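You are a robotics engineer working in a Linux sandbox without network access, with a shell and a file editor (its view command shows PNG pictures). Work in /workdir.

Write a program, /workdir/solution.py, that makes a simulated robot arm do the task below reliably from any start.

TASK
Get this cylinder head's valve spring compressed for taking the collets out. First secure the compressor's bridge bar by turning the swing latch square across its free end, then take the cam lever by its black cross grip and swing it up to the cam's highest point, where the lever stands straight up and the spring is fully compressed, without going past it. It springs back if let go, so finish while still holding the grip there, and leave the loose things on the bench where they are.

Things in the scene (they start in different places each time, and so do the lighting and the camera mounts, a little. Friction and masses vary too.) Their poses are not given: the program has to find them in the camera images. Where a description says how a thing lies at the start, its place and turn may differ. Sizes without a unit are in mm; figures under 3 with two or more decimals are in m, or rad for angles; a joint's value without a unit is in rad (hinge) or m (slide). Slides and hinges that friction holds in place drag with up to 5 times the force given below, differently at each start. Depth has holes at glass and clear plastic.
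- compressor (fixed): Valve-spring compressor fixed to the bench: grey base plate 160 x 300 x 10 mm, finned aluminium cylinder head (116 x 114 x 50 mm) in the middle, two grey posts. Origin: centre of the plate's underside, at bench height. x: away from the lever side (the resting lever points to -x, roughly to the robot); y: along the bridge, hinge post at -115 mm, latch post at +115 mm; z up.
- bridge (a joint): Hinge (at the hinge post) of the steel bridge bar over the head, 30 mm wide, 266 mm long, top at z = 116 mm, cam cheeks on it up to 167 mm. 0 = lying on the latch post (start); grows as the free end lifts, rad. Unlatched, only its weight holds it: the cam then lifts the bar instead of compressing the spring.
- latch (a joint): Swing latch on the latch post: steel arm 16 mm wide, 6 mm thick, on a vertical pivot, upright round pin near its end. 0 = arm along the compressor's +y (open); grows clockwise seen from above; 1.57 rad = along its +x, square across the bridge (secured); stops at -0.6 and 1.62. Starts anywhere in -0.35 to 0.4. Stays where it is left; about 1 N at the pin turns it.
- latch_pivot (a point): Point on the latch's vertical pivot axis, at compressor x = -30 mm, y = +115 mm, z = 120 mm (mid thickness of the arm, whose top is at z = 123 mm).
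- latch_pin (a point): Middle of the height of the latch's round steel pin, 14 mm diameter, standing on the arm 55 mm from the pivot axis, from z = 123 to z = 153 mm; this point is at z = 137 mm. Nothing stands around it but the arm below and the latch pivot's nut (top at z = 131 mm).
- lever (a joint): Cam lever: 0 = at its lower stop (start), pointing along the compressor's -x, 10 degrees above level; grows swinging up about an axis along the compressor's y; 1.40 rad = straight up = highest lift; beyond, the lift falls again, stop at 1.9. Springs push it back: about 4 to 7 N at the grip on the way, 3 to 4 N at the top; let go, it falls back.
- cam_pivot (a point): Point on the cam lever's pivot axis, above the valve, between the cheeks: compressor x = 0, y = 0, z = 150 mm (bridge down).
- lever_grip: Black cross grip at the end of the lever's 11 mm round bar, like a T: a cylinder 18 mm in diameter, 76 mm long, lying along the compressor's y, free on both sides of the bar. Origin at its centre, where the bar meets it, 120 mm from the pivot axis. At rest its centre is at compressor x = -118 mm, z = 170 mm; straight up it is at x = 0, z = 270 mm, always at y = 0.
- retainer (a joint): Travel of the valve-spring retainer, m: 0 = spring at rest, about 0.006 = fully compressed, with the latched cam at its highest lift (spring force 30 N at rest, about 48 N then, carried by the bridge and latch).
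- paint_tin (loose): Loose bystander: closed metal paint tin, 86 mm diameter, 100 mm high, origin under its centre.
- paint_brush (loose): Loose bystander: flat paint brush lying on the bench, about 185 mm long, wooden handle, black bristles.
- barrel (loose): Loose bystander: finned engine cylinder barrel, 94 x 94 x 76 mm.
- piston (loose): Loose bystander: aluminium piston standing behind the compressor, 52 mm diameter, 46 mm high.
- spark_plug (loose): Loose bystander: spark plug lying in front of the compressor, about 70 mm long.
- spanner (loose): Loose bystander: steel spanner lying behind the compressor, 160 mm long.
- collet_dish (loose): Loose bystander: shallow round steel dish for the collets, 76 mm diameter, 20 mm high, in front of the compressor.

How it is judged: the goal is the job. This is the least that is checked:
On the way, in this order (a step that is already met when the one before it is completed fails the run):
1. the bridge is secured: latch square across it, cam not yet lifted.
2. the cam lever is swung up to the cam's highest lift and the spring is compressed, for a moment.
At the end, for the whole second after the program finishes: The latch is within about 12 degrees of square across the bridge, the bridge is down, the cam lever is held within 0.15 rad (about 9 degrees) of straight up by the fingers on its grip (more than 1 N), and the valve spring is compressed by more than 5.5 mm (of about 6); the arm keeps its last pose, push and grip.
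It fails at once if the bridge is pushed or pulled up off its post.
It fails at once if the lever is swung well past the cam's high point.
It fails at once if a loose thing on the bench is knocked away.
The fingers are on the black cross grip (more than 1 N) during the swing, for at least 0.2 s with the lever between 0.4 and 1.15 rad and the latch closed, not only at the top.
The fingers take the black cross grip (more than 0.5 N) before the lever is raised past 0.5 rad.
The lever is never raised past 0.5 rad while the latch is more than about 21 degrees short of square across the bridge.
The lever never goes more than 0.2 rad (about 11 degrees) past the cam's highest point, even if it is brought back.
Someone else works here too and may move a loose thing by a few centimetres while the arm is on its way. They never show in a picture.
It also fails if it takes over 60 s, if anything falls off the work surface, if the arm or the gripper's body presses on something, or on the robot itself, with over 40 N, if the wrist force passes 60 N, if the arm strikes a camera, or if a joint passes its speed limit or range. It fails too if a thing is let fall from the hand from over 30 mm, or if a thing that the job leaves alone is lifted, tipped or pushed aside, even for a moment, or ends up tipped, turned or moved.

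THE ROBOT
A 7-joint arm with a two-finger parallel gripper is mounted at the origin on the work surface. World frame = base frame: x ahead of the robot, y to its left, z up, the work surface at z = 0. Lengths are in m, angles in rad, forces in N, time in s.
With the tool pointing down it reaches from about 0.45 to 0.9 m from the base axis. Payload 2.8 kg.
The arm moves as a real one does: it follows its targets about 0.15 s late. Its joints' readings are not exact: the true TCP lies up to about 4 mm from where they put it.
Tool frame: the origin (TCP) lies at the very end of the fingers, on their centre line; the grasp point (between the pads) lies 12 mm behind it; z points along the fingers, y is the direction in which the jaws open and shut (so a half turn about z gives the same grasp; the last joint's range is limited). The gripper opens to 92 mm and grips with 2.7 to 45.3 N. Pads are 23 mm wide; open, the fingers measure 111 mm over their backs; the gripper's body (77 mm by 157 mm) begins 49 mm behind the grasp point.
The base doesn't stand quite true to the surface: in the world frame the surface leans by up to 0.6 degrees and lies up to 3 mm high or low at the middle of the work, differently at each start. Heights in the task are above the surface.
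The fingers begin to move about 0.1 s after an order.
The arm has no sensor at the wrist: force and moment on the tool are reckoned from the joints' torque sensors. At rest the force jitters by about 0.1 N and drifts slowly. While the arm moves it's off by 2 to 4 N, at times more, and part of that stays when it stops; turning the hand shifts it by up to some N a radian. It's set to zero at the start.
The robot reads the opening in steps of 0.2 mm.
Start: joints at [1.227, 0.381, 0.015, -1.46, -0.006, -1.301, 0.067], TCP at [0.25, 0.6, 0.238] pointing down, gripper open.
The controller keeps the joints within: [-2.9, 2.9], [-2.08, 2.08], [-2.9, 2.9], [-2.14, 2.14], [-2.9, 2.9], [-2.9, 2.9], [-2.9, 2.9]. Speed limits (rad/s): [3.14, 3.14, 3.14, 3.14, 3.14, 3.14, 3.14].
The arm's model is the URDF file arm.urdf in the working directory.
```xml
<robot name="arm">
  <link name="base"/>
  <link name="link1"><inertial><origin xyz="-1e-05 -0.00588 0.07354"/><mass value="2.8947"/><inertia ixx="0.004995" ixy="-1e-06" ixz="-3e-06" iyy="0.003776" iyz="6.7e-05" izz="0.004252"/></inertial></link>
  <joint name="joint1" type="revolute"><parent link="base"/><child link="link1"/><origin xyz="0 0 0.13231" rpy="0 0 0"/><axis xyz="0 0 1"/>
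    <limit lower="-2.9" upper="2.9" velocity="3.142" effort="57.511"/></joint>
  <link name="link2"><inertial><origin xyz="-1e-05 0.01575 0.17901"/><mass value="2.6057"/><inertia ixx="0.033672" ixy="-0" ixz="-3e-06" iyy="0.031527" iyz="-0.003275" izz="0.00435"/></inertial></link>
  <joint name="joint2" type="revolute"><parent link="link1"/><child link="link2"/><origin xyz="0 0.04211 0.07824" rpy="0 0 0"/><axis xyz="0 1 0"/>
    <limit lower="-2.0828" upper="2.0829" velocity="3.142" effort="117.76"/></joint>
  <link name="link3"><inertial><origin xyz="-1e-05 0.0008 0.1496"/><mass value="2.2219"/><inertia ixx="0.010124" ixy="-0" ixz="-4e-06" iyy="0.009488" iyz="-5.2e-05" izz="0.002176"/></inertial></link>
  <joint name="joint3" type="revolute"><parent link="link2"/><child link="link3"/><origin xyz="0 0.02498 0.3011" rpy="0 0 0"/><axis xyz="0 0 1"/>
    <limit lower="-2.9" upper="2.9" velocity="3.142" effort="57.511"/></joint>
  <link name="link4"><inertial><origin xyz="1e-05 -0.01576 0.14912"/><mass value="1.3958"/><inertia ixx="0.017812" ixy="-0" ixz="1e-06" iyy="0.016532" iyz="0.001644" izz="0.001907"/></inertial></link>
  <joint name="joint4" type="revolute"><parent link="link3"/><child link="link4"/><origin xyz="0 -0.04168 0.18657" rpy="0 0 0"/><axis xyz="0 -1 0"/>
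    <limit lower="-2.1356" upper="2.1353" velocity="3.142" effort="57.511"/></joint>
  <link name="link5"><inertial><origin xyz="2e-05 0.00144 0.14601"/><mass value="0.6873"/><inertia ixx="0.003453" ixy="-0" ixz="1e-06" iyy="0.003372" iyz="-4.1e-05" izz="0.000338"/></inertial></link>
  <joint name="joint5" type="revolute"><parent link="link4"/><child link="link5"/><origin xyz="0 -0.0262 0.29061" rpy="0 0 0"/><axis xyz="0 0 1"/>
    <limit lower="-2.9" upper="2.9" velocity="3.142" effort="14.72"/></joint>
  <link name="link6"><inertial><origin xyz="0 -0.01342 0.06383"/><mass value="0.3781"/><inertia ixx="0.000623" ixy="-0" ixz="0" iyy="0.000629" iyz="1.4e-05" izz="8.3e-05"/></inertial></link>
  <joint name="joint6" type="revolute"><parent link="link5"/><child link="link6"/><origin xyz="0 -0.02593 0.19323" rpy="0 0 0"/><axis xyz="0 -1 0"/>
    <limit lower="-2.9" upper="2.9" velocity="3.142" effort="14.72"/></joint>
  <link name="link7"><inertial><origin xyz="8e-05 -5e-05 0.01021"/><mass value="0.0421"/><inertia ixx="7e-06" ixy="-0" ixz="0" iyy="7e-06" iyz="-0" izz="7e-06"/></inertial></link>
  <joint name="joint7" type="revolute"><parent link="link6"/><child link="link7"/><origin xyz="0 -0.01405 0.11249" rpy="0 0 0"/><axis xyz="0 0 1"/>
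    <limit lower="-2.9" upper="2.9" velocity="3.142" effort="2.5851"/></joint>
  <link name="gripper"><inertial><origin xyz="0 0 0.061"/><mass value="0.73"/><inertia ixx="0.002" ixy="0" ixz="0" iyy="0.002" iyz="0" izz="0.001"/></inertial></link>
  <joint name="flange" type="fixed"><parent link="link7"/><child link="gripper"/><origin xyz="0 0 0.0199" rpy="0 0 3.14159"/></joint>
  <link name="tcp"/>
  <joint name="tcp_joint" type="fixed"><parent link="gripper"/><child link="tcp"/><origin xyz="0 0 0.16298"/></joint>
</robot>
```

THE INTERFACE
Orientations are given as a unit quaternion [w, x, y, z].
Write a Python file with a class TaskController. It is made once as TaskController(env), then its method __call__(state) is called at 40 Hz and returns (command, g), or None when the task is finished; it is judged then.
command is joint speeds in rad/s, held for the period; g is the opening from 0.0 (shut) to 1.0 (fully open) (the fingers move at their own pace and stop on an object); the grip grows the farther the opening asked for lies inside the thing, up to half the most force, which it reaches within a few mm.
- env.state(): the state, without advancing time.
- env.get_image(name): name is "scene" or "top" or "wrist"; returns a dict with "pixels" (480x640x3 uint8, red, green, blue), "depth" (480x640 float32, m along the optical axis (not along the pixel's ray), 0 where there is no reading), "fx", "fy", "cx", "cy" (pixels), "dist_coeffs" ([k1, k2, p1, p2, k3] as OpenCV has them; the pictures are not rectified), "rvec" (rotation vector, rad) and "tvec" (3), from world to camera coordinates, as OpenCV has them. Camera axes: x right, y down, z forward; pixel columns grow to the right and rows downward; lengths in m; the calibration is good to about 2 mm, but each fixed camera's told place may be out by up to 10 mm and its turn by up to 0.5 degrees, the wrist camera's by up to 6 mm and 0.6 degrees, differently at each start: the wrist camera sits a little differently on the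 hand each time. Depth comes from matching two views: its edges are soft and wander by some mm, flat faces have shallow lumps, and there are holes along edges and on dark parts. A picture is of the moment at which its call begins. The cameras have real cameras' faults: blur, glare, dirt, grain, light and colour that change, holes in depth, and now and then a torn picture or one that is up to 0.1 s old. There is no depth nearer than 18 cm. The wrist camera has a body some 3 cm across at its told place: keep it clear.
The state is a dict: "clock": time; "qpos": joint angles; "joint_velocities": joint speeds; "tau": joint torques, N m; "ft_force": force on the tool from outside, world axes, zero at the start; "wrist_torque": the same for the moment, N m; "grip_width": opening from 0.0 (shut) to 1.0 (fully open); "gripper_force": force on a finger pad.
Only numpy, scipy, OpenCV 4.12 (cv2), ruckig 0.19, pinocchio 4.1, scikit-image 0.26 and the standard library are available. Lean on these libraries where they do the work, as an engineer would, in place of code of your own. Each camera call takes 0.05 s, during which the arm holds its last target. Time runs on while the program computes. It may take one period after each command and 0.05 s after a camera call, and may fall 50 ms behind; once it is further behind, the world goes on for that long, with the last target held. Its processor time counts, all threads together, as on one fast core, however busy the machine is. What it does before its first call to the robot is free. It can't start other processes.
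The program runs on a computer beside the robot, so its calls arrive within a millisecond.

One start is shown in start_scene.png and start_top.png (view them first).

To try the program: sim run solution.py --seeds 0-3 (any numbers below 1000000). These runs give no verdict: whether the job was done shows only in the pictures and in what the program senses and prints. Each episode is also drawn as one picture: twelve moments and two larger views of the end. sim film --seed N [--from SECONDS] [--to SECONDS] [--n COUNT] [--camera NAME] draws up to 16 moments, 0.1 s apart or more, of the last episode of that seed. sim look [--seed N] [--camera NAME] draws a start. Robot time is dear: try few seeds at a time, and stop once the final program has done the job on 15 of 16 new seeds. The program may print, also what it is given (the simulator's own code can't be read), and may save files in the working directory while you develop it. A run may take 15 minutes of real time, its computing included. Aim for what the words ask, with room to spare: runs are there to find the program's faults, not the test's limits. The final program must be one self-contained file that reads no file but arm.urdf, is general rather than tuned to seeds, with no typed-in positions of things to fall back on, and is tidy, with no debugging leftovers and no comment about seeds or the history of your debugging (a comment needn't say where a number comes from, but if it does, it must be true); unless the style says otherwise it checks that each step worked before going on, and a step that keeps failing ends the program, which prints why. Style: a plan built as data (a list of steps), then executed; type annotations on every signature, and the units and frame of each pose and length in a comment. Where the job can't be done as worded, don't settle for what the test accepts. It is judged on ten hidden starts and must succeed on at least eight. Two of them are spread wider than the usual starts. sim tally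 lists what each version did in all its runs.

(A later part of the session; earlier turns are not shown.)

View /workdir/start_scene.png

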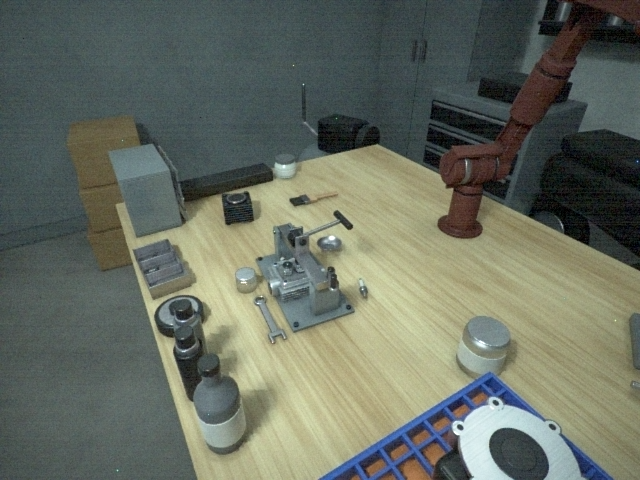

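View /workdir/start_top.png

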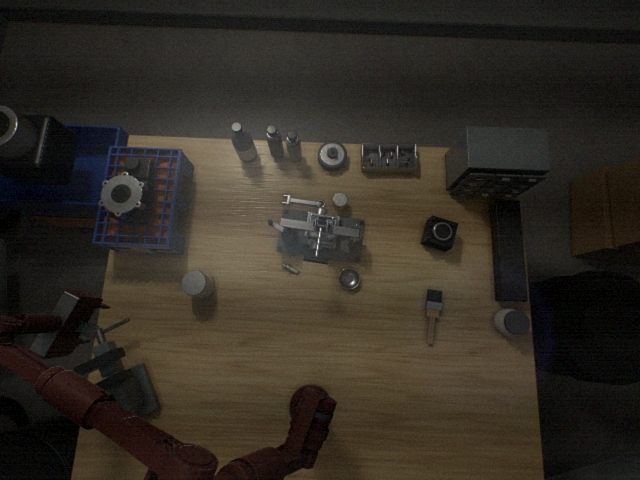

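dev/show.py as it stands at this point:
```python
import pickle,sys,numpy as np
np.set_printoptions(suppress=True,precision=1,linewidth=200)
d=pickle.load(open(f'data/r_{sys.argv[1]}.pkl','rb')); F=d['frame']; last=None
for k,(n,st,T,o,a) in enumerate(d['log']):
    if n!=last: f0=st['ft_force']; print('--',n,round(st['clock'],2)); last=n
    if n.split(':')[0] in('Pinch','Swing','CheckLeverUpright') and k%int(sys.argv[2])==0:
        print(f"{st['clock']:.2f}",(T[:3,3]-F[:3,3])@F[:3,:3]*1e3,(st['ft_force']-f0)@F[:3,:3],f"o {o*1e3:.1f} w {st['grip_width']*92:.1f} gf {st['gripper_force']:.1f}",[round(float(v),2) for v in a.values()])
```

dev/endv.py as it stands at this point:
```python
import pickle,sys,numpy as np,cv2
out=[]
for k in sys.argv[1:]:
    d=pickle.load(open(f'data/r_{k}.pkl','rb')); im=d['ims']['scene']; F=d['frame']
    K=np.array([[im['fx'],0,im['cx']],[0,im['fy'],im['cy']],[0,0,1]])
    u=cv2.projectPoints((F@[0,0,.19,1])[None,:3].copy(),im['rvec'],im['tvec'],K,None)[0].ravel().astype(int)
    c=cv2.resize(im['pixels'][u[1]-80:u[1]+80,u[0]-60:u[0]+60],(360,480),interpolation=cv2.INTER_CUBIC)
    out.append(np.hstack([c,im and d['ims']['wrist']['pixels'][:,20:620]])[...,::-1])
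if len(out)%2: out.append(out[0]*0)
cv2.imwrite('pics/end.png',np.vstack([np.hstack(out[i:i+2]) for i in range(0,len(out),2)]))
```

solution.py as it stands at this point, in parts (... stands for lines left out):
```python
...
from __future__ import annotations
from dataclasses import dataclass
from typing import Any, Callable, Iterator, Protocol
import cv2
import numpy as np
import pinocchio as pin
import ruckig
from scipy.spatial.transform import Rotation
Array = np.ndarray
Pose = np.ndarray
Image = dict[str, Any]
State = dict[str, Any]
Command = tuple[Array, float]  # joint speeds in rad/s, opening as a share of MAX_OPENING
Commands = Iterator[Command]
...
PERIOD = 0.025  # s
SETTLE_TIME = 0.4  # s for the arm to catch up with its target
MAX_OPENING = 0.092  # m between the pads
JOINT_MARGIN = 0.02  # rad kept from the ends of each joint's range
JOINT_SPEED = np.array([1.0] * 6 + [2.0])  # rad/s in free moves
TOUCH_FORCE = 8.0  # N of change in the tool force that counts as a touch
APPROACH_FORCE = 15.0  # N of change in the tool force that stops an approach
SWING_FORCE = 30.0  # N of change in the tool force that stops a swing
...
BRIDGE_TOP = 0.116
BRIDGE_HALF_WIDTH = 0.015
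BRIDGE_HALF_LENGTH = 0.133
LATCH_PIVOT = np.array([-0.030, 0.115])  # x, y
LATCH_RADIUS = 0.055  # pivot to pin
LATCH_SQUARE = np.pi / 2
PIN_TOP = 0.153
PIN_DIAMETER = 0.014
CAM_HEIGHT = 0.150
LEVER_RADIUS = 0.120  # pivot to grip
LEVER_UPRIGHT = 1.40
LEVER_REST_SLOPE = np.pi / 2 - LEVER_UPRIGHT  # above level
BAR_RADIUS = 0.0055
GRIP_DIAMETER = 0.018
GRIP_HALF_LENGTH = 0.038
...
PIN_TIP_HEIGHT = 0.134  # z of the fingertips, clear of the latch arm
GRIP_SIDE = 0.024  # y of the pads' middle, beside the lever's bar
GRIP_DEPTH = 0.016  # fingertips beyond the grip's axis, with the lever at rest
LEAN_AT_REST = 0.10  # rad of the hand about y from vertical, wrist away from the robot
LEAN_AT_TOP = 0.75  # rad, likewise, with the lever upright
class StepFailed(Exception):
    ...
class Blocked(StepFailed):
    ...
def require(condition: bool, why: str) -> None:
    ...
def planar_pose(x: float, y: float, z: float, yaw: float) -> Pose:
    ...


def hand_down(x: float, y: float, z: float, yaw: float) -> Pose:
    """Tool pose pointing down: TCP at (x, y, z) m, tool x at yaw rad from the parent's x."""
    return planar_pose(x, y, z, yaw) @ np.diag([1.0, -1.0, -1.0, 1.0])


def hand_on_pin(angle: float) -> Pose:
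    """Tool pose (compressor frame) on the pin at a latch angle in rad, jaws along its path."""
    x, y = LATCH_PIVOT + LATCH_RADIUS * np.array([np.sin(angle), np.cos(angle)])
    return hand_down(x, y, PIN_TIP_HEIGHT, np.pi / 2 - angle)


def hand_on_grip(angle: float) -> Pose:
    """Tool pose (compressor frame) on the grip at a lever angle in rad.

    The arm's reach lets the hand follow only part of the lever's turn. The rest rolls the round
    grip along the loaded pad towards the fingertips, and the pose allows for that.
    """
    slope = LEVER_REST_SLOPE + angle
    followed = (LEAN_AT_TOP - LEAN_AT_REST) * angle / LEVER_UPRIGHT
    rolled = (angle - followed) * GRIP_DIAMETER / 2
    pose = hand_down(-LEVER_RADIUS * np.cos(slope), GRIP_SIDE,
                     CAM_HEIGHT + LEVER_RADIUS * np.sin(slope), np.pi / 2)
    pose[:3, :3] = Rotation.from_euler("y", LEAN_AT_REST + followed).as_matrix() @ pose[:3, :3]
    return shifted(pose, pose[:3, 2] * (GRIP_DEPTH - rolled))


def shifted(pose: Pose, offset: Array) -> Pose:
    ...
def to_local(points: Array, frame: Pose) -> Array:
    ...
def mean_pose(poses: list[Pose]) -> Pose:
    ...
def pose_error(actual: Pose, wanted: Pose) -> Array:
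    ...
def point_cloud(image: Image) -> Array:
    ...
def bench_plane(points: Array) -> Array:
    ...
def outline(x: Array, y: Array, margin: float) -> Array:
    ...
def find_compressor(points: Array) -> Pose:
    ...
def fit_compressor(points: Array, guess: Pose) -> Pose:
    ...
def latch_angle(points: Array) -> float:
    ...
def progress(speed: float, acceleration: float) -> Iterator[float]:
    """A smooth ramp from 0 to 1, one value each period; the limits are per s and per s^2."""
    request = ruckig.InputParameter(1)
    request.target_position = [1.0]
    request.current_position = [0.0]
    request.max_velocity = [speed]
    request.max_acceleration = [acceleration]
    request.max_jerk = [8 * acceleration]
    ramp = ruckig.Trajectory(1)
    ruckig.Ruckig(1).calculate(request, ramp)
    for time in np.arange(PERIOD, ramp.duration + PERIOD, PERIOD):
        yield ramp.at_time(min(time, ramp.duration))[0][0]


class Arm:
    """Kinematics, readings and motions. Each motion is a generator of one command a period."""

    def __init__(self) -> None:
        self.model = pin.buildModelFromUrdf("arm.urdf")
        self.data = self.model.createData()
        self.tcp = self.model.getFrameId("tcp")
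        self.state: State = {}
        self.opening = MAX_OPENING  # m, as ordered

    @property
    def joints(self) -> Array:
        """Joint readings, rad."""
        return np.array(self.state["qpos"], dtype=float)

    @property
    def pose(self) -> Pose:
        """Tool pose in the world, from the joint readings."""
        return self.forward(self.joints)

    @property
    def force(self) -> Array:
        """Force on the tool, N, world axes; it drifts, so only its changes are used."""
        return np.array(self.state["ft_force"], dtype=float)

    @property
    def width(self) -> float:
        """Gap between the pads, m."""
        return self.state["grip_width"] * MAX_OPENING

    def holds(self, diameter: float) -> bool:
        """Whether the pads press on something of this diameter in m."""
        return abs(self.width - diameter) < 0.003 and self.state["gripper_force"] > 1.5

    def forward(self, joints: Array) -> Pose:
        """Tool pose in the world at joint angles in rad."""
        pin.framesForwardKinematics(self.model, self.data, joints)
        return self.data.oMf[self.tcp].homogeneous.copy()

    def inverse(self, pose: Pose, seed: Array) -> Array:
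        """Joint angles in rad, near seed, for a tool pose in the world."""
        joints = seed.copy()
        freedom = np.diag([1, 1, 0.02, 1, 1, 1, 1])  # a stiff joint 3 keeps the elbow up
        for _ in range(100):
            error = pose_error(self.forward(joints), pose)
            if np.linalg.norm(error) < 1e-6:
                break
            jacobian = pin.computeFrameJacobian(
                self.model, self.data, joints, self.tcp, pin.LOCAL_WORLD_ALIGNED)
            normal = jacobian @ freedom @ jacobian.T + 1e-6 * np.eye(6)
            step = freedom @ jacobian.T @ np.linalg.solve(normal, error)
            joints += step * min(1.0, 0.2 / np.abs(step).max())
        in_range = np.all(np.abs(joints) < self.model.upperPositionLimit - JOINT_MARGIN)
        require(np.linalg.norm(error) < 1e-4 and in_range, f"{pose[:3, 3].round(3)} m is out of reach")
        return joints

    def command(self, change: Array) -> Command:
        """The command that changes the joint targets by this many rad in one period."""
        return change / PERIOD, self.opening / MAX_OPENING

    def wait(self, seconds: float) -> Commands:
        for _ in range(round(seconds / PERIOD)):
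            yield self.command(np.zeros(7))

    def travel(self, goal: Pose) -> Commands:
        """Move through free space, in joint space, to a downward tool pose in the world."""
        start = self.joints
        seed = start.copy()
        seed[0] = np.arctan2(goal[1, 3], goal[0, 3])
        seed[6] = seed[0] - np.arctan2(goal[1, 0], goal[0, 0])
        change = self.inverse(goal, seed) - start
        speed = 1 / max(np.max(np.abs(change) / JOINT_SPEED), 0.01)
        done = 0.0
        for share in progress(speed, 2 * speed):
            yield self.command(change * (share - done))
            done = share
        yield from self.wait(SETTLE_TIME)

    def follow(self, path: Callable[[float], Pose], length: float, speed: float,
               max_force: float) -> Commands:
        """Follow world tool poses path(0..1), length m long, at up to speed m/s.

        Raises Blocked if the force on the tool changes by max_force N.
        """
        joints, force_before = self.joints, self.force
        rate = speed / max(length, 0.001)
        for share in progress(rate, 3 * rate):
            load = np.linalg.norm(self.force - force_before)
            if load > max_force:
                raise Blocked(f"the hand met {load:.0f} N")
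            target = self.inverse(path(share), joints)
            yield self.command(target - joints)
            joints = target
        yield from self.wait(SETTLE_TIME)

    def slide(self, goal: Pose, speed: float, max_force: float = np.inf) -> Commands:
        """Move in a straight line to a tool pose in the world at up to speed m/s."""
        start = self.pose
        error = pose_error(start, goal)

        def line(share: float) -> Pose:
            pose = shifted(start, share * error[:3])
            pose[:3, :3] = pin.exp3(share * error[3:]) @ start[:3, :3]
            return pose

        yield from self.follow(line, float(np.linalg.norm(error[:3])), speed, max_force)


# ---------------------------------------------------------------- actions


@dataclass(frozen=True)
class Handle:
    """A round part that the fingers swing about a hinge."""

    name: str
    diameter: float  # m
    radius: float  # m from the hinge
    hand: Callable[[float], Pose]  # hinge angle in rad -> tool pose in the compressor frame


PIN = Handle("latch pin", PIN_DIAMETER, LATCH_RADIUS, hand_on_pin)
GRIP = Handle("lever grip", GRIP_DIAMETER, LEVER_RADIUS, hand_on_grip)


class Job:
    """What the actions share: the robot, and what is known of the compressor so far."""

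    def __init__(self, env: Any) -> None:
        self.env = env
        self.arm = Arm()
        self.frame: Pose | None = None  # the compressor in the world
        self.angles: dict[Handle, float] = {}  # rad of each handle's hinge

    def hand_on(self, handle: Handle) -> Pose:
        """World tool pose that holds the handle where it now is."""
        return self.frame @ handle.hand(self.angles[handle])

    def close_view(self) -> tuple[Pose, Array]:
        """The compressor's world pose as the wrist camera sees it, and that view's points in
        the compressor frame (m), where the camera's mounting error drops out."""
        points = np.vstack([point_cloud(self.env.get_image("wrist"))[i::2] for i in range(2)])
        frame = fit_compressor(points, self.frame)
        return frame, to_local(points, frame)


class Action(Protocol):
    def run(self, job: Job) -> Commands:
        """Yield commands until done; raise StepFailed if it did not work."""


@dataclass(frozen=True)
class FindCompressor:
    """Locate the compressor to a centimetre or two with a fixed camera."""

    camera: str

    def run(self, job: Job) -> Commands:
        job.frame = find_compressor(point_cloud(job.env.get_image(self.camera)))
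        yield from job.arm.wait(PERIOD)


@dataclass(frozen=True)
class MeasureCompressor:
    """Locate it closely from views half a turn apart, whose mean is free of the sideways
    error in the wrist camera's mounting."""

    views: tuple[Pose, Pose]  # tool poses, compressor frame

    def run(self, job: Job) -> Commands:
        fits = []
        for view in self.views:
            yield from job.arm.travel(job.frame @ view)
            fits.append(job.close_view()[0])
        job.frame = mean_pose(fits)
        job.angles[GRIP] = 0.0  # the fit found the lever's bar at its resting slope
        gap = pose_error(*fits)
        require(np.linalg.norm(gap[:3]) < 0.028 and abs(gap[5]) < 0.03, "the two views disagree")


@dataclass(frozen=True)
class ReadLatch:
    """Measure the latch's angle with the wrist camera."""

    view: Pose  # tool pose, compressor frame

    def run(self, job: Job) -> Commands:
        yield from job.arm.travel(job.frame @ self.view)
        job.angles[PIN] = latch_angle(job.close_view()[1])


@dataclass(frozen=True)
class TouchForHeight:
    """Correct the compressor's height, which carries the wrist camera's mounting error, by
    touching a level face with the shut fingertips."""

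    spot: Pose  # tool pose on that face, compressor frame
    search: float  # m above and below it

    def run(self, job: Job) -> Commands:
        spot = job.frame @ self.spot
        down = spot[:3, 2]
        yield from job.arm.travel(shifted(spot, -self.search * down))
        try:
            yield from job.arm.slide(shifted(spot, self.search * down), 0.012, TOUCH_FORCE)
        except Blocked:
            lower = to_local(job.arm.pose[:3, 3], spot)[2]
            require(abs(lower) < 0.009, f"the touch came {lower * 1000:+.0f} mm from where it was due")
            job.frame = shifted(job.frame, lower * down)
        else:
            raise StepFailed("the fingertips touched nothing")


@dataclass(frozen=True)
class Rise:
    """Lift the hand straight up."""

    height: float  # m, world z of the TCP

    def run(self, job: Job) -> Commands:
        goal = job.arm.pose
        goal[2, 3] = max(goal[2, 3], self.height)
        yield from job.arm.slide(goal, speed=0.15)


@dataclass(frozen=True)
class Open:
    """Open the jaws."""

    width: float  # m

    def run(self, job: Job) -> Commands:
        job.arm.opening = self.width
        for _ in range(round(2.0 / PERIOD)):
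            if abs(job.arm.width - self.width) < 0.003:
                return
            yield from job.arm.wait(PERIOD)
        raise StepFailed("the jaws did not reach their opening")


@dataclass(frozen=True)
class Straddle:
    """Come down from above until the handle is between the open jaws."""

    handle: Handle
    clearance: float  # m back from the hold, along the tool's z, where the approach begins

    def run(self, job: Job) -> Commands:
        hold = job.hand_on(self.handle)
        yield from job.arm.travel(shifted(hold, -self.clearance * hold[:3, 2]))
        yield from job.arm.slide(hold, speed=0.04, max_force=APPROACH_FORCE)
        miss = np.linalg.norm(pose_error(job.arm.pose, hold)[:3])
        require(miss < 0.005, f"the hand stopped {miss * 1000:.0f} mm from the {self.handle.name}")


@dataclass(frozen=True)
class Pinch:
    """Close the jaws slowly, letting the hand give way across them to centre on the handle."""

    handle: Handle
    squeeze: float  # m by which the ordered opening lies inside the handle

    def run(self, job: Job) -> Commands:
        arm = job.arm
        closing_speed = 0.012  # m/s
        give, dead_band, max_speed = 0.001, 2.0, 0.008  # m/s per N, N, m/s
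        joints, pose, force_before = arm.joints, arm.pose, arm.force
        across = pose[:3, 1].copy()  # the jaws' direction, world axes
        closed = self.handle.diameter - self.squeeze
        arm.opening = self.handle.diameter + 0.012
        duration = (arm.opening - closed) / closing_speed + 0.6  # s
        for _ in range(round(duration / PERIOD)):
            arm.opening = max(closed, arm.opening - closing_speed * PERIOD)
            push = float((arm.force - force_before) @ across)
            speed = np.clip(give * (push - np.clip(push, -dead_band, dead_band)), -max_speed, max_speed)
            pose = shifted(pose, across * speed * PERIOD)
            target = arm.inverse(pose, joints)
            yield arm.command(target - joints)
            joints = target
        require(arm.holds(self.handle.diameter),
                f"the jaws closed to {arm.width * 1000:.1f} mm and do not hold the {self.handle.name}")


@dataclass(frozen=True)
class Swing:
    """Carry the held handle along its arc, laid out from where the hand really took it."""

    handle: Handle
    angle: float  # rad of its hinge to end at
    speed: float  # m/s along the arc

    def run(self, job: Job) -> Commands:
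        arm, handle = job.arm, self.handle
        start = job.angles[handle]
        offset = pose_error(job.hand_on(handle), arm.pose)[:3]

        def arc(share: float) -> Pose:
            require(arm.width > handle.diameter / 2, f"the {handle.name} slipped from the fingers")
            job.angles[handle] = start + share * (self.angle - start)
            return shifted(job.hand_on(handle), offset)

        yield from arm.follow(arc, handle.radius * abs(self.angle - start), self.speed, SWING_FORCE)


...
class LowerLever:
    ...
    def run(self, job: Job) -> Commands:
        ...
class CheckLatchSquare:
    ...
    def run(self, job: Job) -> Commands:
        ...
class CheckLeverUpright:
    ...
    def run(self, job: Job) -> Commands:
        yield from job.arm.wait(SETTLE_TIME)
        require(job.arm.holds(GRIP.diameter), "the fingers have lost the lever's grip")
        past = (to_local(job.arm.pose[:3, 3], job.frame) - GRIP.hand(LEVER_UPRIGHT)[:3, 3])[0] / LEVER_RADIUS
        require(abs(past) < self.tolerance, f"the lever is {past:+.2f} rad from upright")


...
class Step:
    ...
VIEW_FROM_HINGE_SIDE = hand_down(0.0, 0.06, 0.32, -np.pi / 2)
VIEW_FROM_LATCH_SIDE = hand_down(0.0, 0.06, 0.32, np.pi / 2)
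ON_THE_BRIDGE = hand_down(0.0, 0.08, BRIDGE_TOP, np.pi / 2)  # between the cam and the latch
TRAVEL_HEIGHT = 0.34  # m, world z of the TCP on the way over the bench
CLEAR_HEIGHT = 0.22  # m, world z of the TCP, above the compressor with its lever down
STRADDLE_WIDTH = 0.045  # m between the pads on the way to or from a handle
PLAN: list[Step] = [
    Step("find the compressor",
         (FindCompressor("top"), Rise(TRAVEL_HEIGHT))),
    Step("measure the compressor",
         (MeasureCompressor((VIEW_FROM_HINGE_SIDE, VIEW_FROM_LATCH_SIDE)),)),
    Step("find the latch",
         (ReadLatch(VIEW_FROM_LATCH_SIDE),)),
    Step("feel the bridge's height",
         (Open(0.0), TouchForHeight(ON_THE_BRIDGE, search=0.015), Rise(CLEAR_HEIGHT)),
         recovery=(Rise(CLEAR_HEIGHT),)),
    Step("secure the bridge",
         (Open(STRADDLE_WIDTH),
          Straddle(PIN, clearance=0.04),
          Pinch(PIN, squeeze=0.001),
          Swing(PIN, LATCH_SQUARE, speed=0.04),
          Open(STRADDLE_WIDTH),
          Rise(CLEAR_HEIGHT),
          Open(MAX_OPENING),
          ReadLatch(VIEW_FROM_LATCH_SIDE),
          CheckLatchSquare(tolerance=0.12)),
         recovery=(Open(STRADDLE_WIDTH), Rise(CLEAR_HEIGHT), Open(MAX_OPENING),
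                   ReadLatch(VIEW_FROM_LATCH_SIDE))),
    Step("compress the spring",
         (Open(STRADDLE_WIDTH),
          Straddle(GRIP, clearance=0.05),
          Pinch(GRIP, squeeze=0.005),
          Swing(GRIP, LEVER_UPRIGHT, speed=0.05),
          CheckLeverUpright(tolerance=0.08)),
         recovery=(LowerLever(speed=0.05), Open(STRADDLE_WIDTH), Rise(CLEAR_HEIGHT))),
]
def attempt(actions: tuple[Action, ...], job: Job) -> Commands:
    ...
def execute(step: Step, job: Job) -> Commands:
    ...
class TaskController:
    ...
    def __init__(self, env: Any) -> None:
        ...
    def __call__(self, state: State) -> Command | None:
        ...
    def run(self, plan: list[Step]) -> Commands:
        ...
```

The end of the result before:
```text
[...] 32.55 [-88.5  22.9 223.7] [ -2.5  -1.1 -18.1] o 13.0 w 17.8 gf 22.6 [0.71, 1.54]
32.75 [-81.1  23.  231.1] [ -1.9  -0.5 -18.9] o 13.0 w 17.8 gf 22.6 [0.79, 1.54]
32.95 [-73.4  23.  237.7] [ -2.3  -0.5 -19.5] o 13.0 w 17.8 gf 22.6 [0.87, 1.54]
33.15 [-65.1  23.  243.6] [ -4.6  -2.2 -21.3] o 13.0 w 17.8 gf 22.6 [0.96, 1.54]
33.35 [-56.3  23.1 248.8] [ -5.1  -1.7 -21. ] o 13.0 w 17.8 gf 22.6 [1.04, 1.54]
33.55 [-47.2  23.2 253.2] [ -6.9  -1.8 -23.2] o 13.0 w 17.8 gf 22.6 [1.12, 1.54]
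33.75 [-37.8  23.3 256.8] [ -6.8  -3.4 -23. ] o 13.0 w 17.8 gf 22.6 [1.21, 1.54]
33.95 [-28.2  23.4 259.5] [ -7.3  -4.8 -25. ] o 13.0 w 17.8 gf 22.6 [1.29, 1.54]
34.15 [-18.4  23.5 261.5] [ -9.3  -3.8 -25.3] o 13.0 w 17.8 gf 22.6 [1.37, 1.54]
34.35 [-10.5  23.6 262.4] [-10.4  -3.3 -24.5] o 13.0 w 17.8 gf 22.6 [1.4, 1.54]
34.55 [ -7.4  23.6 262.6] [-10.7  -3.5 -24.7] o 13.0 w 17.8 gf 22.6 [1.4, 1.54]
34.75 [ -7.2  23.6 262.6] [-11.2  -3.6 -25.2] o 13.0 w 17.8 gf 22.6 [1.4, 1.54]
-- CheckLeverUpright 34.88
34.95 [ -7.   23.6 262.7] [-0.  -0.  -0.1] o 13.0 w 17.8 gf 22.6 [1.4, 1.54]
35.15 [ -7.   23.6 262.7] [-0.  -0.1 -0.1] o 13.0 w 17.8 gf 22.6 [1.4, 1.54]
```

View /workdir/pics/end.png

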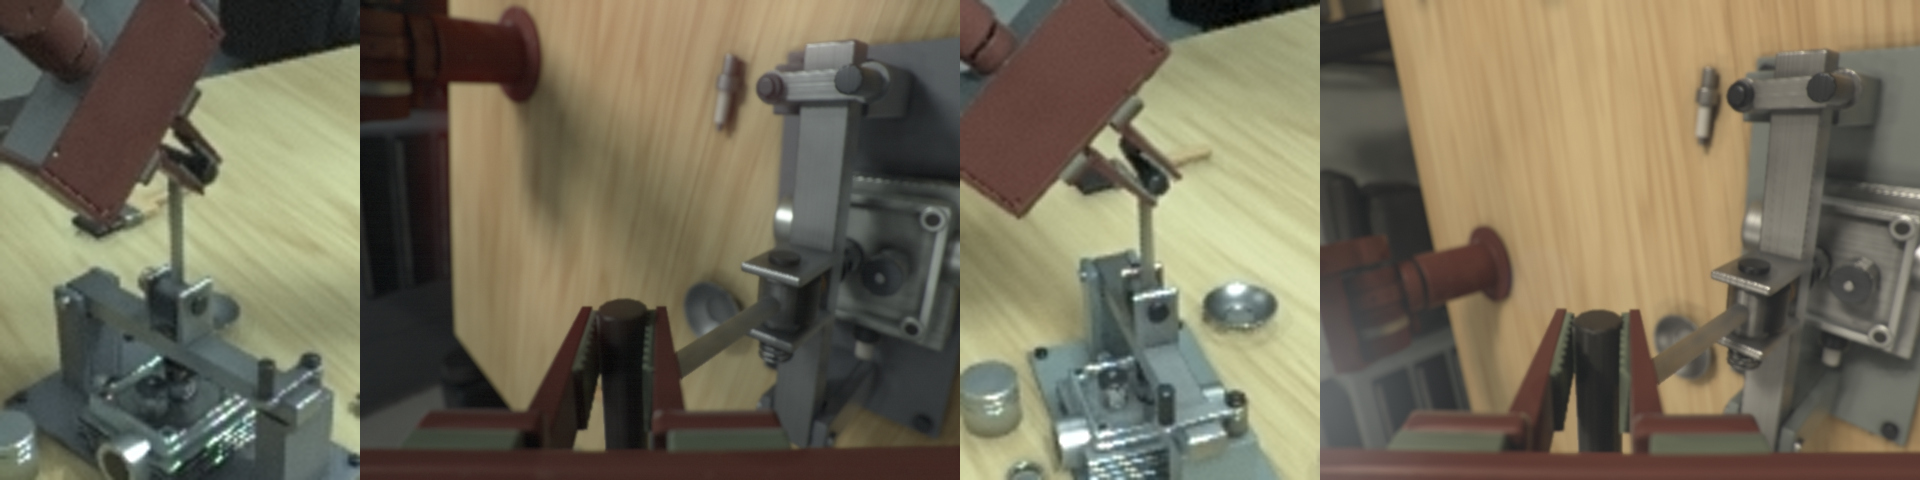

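```bash
cd /workdir; python - <<'E'
s=open('solution.py').read()
def rep(a,b):
    global s
    assert s.count(a)==1,a
    s=s.replace(a,b)
rep('''def hand_on_pin(angle: float) -> Pose:
    """Tool pose (compressor frame) on the pin at a latch angle in rad, jaws along its path."""
    x, y = LATCH_PIVOT + LATCH_RADIUS * np.array([np.sin(angle), np.cos(angle)])
''','''def along_latch(angle: float) -> Array:
    """Unit vector (compressor frame) from the latch's pivot to its pin at an angle in rad."""
    return np.array([np.sin(angle), np.cos(angle), 0.0])


def along_lever(angle: float) -> Array:
    """Unit vector (compressor frame) from the cam's pivot to the grip at an angle in rad."""
    return np.array([-np.cos(LEVER_REST_SLOPE + angle), 0.0, np.sin(LEVER_REST_SLOPE + angle)])


def hand_on_pin(angle: float) -> Pose:
    """Tool pose (compressor frame) on the pin at a latch angle in rad, jaws along its path."""
    x, y = LATCH_PIVOT + LATCH_RADIUS * along_latch(angle)[:2]
''')
rep('''    slope = LEVER_REST_SLOPE + angle
''','')
rep('''    pose = hand_down(-LEVER_RADIUS * np.cos(slope), GRIP_SIDE,
                     CAM_HEIGHT + LEVER_RADIUS * np.sin(slope), np.pi / 2)
''','''    x, _, z = LEVER_RADIUS * along_lever(angle)
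    pose = hand_down(x, GRIP_SIDE, CAM_HEIGHT + z, np.pi / 2)
''')
rep('''class Arm:
''','''def give_way(force: Array, direction: Array, dead_band: float) -> Array:
    """One period's shift (m) along a unit direction, yielding to a force (N) beyond dead_band N.

    All vectors are in world axes.
    """
    give, max_speed = 0.001, 0.008  # m/s per N, m/s
    push = force @ direction
    speed = give * (push - np.clip(push, -dead_band, dead_band))
    return direction * np.clip(speed, -max_speed, max_speed) * PERIOD


class Arm:
''')
rep('''        give, dead_band, max_speed = 0.001, 2.0, 0.008  # m/s per N, N, m/s
''','')
rep('''        across = pose[:3, 1].copy()  # the jaws' direction, world axes
''','')
rep('''            push = float((arm.force - force_before) @ across)
            speed = np.clip(give * (push - np.clip(push, -dead_band, dead_band)), -max_speed, max_speed)
            pose = shifted(pose, across * speed * PERIOD)
''','''            pose = shifted(pose, give_way(arm.force - force_before, pose[:3, 1], dead_band=2.0))
''')
rep('''    hand: Callable''','''    spoke: Callable[[float], Array]  # hinge angle in rad -> direction from the hinge, compressor frame
    hand: Callable''')
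rep("LATCH_RADIUS, hand_on_pin)","LATCH_RADIUS, along_latch, hand_on_pin)")
rep("LEVER_RADIUS, hand_on_grip)","LEVER_RADIUS, along_lever, hand_on_grip)")
rep('''    """Carry the held handle along its arc, laid out from where the hand really took it."""''','''    """Carry the held handle along its arc, laid out from where the hand really took it.

    The hand gives way towards or away from the hinge, so that it does not strain against it.
    """''')
rep('''        start = job.angles[handle]
        offset = pose_error(job.hand_on(handle), arm.pose)[:3]

        def arc(share: float) -> Pose:
''','''        start, force_before = job.angles[handle], arm.force
        offset = pose_error(job.hand_on(handle), arm.pose)[:3]  # m, world axes

        def arc(share: float) -> Pose:
            nonlocal offset
''')
rep('''            return shifted(job.hand_on(handle), offset)''','''            spoke = job.frame[:3, :3] @ handle.spoke(job.angles[handle])
            offset = offset + give_way(arm.force - force_before, spoke, dead_band=3.0)
            return shifted(job.hand_on(handle), offset)''')
rep('''        past = (to_local(job.arm.pose[:3, 3], job.frame) - GRIP.hand(LEVER_UPRIGHT)[:3, 3])[0] / LEVER_RADIUS
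''','''        beyond = to_local(job.arm.pose[:3, 3], job.frame) - GRIP.hand(LEVER_UPRIGHT)[:3, 3]
        past = beyond[0] / LEVER_RADIUS
''')
open('solution.py','w').write(s)
E
cat > dev/ev.py <<'E'
import pickle,sys,numpy as np
sys.path.insert(0,'.')
from solution import *
np.set_printoptions(suppress=True,precision=1,linewidth=200)
for k in sys.argv[1:]:
    d=pickle.load(open(f'data/r_{k}.pkl','rb')); F=d['frame']
    p=to_local(point_cloud(d['ims']['wrist']),F); x,y,z=p.T
    br=(abs(x)<.03)&(y>.045)&(y<.09)&(z>.1)&(z<.13); zt=np.percentile(z[br],70); br&=abs(z-zt)<.0015
    x0=np.mean(np.percentile(x[br],[3,97])); z=z-(zt-.117)
    bar=(abs(x)<.03)&(abs(y)<.015)&(z>.18)&(z<.25)
    ang=np.arctan2(np.median(x[bar]-x0)-.0025,np.median(z[bar])-.151) if bar.sum()>20 else np.nan
    pk={}; last=None
    for n,st,T,o,a in d['log']:
        if n!=last: f0=st['ft_force']; last=n
        if n[:4] in('Stra','Pinc','Swin','Touc'): pk[n]=max(pk.get(n,0),np.linalg.norm(st['ft_force']-f0))
    pin_=(abs(z-.153)<.005)&(y>.09)&(y<.14)&(x>0)&(x<.05); nut=(abs(z-.131)<.003)&(y>.1)&(y<.13)&(x<-.018)&(x>-.045)
    print(k,f'lever {ang:+.3f} (n={bar.sum()} z={np.median(z[bar]):.3f})','tcp',to_local(T[:3,3],F)*1e3,f"w {st['grip_width']*92:.1f} gf {st['gripper_force']:.0f}",{a[:3]+a[-3:]:round(b) for a,b in pk.items()})
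E
cat solution.py dev/tail.py > dev/dbg.py; python dev/ev.py 7613 3075; sim run dev/dbg.py --seeds 2-4 | tee out.txt; K=$(grep saved out.txt | awk '{print $2}'); for k in $K; do python dev/show.py $k 12 | sed -n '/Swing:lever/,$p'; done; python dev/ev.py $K; python dev/endv.py $K
```

View /workdir/pics/end.png

```text
7613 lever -0.003 (n=1450 z=0.210) tcp [ -5.9  21.  264.1] w 17.8 gf 23 {'Tought': 8, 'Strpin': 4, 'Pinpin': 4, 'Swipin': 4, 'Strrip': 3, 'Pinrip': 8, 'Swirip': 15}
3075 lever -0.012 (n=1633 z=0.211) tcp [ -7.   23.6 262.7] w 17.8 gf 23 {'Tought': 8, 'Strpin': 5, 'Pinpin': 6, 'Swipin': 7, 'Strrip': 4, 'Pinrip': 2, 'Swirip': 28}
seed 2: ran (36.59 s, 0.14 s of it while the program computed)
  peaks (forces smoothed over 0.04 s; joint_speed as a share of its limit): {'wrist_N': 13.43, 'joint_speed': 0.64}
  printed:
      1.8 s  done: find the compressor
       frame [580.9  32.7  -1. ] -0.223
      6.5 s  done: measure the compressor
       latch 0.139
      7.4 s  done: find the latch
       frame [5.808e+02 3.270e+01 3.000e-01] -0.223
     12.7 s  done: feel the bridge's height
       latch 1.538
     24.6 s  done: secure the bridge
     35.1 s  done: compress the spring
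    saved 8051
seed 3: ran (37.55 s, 0.17 s of it while the program computed)
  peaks (forces smoothed over 0.04 s; joint_speed as a share of its limit): {'wrist_N': 12.59, 'joint_speed': 0.64}
  printed:
      1.8 s  done: find the compressor
       frame [ 6.068e+02 -1.560e+01  6.000e-01] -0.062
      6.7 s  done: measure the compressor
       latch -0.286
      7.5 s  done: find the latch
       frame [606.9 -15.6  -1.1] -0.062
     13.0 s  done: feel the bridge's height
       latch 1.576
     25.6 s  done: secure the bridge
     36.1 s  done: compress the spring
    saved 7ba7
seed 4: ran (36.53 s, 0.08 s of it while the program computed)
  peaks (forces smoothed over 0.04 s; joint_speed as a share of its limit): {'wrist_N': 11.69, 'joint_speed': 0.65}
  printed:
      1.7 s  done: find the compressor
       frame [ 5.874e+02 -7.830e+01 -5.000e-01] -0.295
      6.7 s  done: measure the compressor
       latch 0.14
      7.5 s  done: find the latch
       frame [587.5 -78.3   3.2] -0.295
     12.6 s  done: feel the bridge's height
       latch 1.552
     24.5 s  done: secure the bridge
     35.1 s  done: compress the spring
    saved 1b37
seed 2 drawn, picture: /workdir/pics/film_15_2.png
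seed 3 drawn, picture: /workdir/pics/film_15_3.png
seed 4 drawn, picture: /workdir/pics/film_15_4.png
3 run
-- Swing:lever grip 30.52
30.59 [-119.7   23.5  154.1] [-0.2 -0.1  0.1] o 13.0 w 17.8 gf 22.7 [0.0, 1.54]
30.89 [-119.5   23.5  156.2] [ 1.3 -0.2 -5.5] o 13.0 w 17.8 gf 22.7 [0.07, 1.54]
31.19 [-118.2   23.1  166.5] [  1.3   0.3 -14. ] o 13.0 w 17.8 gf 22.7 [0.2, 1.54]
31.49 [-114.6   23.1  180. ] [ -1.   -0.4 -13.7] o 13.0 w 17.8 gf 22.6 [0.32, 1.54]
31.79 [-107.5   23.1  196.7] [ -7.9  -1.7 -11.6] o 13.0 w 17.8 gf 22.6 [0.45, 1.54]
32.09 [-98.8  23.1 211.2] [-12.2  -2.9 -10.1] o 13.0 w 17.8 gf 22.6 [0.57, 1.54]
32.39 [-89.2  23.1 223.5] [-12.5  -3.   -9.4] o 13.0 w 17.8 gf 22.7 [0.7, 1.54]
32.69 [-78.1  23.1 234.4] [-13.1  -2.9  -7.7] o 13.0 w 17.8 gf 22.7 [0.82, 1.54]
32.99 [-65.8  23.1 243.8] [-13.5  -2.5  -7.6] o 13.0 w 17.8 gf 22.6 [0.95, 1.54]
33.29 [-52.4  23.2 251.5] [-13.9  -2.9  -7.3] o 13.0 w 17.8 gf 22.6 [1.07, 1.54]
33.59 [-38.2  23.3 257.3] [-14.3  -2.   -6.7] o 13.0 w 17.8 gf 22.7 [1.2, 1.54]
33.89 [-23.4  23.4 261.3] [-14.2  -2.7  -6.8] o 13.0 w 17.8 gf 22.6 [1.32, 1.54]
34.19 [ -9.7  23.5 263.2] [-13.7  -2.3  -5.3] o 13.0 w 17.8 gf 22.6 [1.4, 1.54]
34.49 [ -5.5  23.6 263.5] [-12.5  -1.9  -4.6] o 13.0 w 17.8 gf 22.6 [1.4, 1.54]
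-- CheckLeverUpright 34.74
34.79 [ -5.3  23.6 263.5] [ 0.  -0.1  0. ] o 13.0 w 17.8 gf 22.6 [1.4, 1.54]
35.09 [ -5.3  23.6 263.5] [ 0.1 -0.1  0. ] o 13.0 w 17.8 gf 22.6 [1.4, 1.54]
-- Swing:lever grip 31.48
31.52 [-119.7   23.5  154.1] [-0.4  0.1  0.2] o 13.0 w 17.8 gf 22.6 [0.0, 1.58]
31.82 [-119.6   23.5  155.6] [ 0.1 -2.  -4.3] o 13.0 w 17.8 gf 22.6 [0.06, 1.58]
32.12 [-118.2   23.3  165.8] [  1.8  -2.6 -13.5] o 13.0 w 17.8 gf 22.7 [0.19, 1.58]
32.42 [-114.9   23.2  179.2] [ -3.2  -2.7 -12.9] o 13.0 w 17.8 gf 22.7 [0.31, 1.58]
32.73 [-109.8   23.1  192.8] [ -5.1  -2.5 -11.7] o 13.0 w 17.8 gf 22.7 [0.44, 1.58]
33.02 [-101.1   23.1  208.4] [ -8.1  -0.3 -10.3] o 13.0 w 17.8 gf 22.6 [0.56, 1.58]
33.33 [-90.8  23.1 222.1] [-10.2  -1.8  -9. ] o 13.0 w 17.8 gf 22.6 [0.69, 1.58]
33.62 [-79.9  23.1 233.3] [-12.2  -1.9  -8.9] o 13.0 w 17.8 gf 22.6 [0.81, 1.58]
33.92 [-67.7  23.1 242.9] [-12.3  -1.5  -7.7] o 13.0 w 17.8 gf 22.6 [0.94, 1.58]
34.23 [-54.4  23.2 250.9] [-11.9  -1.3  -5.9] o 13.0 w 17.8 gf 22.6 [1.06, 1.58]
34.52 [-40.2  23.3 257.1] [-12.1  -0.7  -6.7] o 13.0 w 17.8 gf 22.6 [1.19, 1.58]
34.83 [-25.4  23.4 261.3] [-11.7  -0.9  -5. ] o 13.0 w 17.8 gf 22.6 [1.31, 1.58]
35.12 [-11.3  23.5 263.6] [-12.8  -1.9  -3.5] o 13.0 w 17.8 gf 22.6 [1.4, 1.58]
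35.42 [ -6.2  23.6 264. ] [-13.6  -2.   -3.1] o 13.0 w 17.8 gf 22.6 [1.4, 1.58]
-- CheckLeverUpright 35.7
35.73 [ -6.1  23.6 264. ] [0.1 0.  0.1] o 13.0 w 17.8 gf 22.6 [1.4, 1.58]
36.02 [ -6.1  23.6 264. ] [ 0. -0. -0.] o 13.0 w 17.8 gf 22.6 [1.4, 1.58]
-- Swing:lever grip 30.46
30.53 [-120.    23.5  154.3] [ 0.   0.1 -0.1] o 13.0 w 17.8 gf 22.6 [0.0, 1.55]
30.83 [-120.    23.4  156. ] [ 4.   0.9 -4.7] o 13.0 w 17.8 gf 22.7 [0.07, 1.55]
31.13 [-118.7   23.1  166.1] [  4.7  -0.  -13.5] o 13.0 w 17.8 gf 22.7 [0.2, 1.55]
31.43 [-115.3   23.   179.5] [ -1.8  -0.1 -10.6] o 13.0 w 17.8 gf 22.7 [0.32, 1.55]
31.73 [-108.    23.   196.9] [-7.9 -0.9 -8. ] o 13.0 w 17.8 gf 22.7 [0.45, 1.55]
32.03 [-100.    22.9  210.6] [-8.8 -1.6 -5.7] o 13.0 w 17.8 gf 22.7 [0.57, 1.55]
32.33 [-90.4  22.8 223. ] [-10.6   0.4  -7.1] o 13.0 w 17.8 gf 22.6 [0.7, 1.55]
32.63 [-79.2  22.7 234.2] [-10.4   0.1  -5. ] o 13.0 w 17.8 gf 22.7 [0.82, 1.55]
32.93 [-66.6  22.7 243.8] [-10.3  -1.7  -3.1] o 13.0 w 17.8 gf 22.6 [0.95, 1.55]
33.23 [-53.1  22.6 251.6] [-9.5 -0.9 -3.2] o 13.0 w 17.8 gf 22.6 [1.07, 1.55]
33.53 [-38.7  22.6 257.6] [-8.7 -0.1 -2.5] o 13.0 w 17.8 gf 22.7 [1.2, 1.55]
33.83 [-23.8  22.6 261.7] [-8.3 -1.1 -2.4] o 13.0 w 17.8 gf 22.7 [1.32, 1.55]
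34.13 [-10.1  22.7 263.6] [-8.   0.3 -2.5] o 13.0 w 17.8 gf 22.7 [1.4, 1.55]
34.43 [ -5.8  22.7 263.9] [-8.8 -0.  -3.1] o 13.0 w 17.8 gf 22.7 [1.4, 1.55]
-- CheckLeverUpright 34.68
34.73 [ -5.7  22.7 263.9] [-0.1  0.  -0. ] o 13.0 w 17.8 gf 22.7 [1.4, 1.55]
35.03 [ -5.7  22.7 263.9] [ 0. -0. -0.] o 13.0 w 17.8 gf 22.7 [1.4, 1.55]
8051 lever -0.005 (n=1657 z=0.213) tcp [ -5.3  23.6 263.5] w 17.8 gf 23 {'Tought': 9, 'Strpin': 5, 'Pinpin': 7, 'Swipin': 8, 'Strrip': 3, 'Pinrip': 4, 'Swirip': 17}
7ba7 lever +0.001 (n=1490 z=0.209) tcp [ -6.1  23.6 264. ] w 17.8 gf 23 {'Tought': 9, 'Strpin': 6, 'Pinpin': 2, 'Swipin': 8, 'Strrip': 5, 'Pinrip': 5, 'Swirip': 16}
1b37 lever +0.006 (n=1682 z=0.213) tcp [ -5.7  22.7 263.9] w 17.8 gf 23 {'Tought': 10, 'Strpin': 4, 'Pinpin': 9, 'Swipin': 10, 'Strrip': 5, 'Pinrip': 1, 'Swirip': 14}
```

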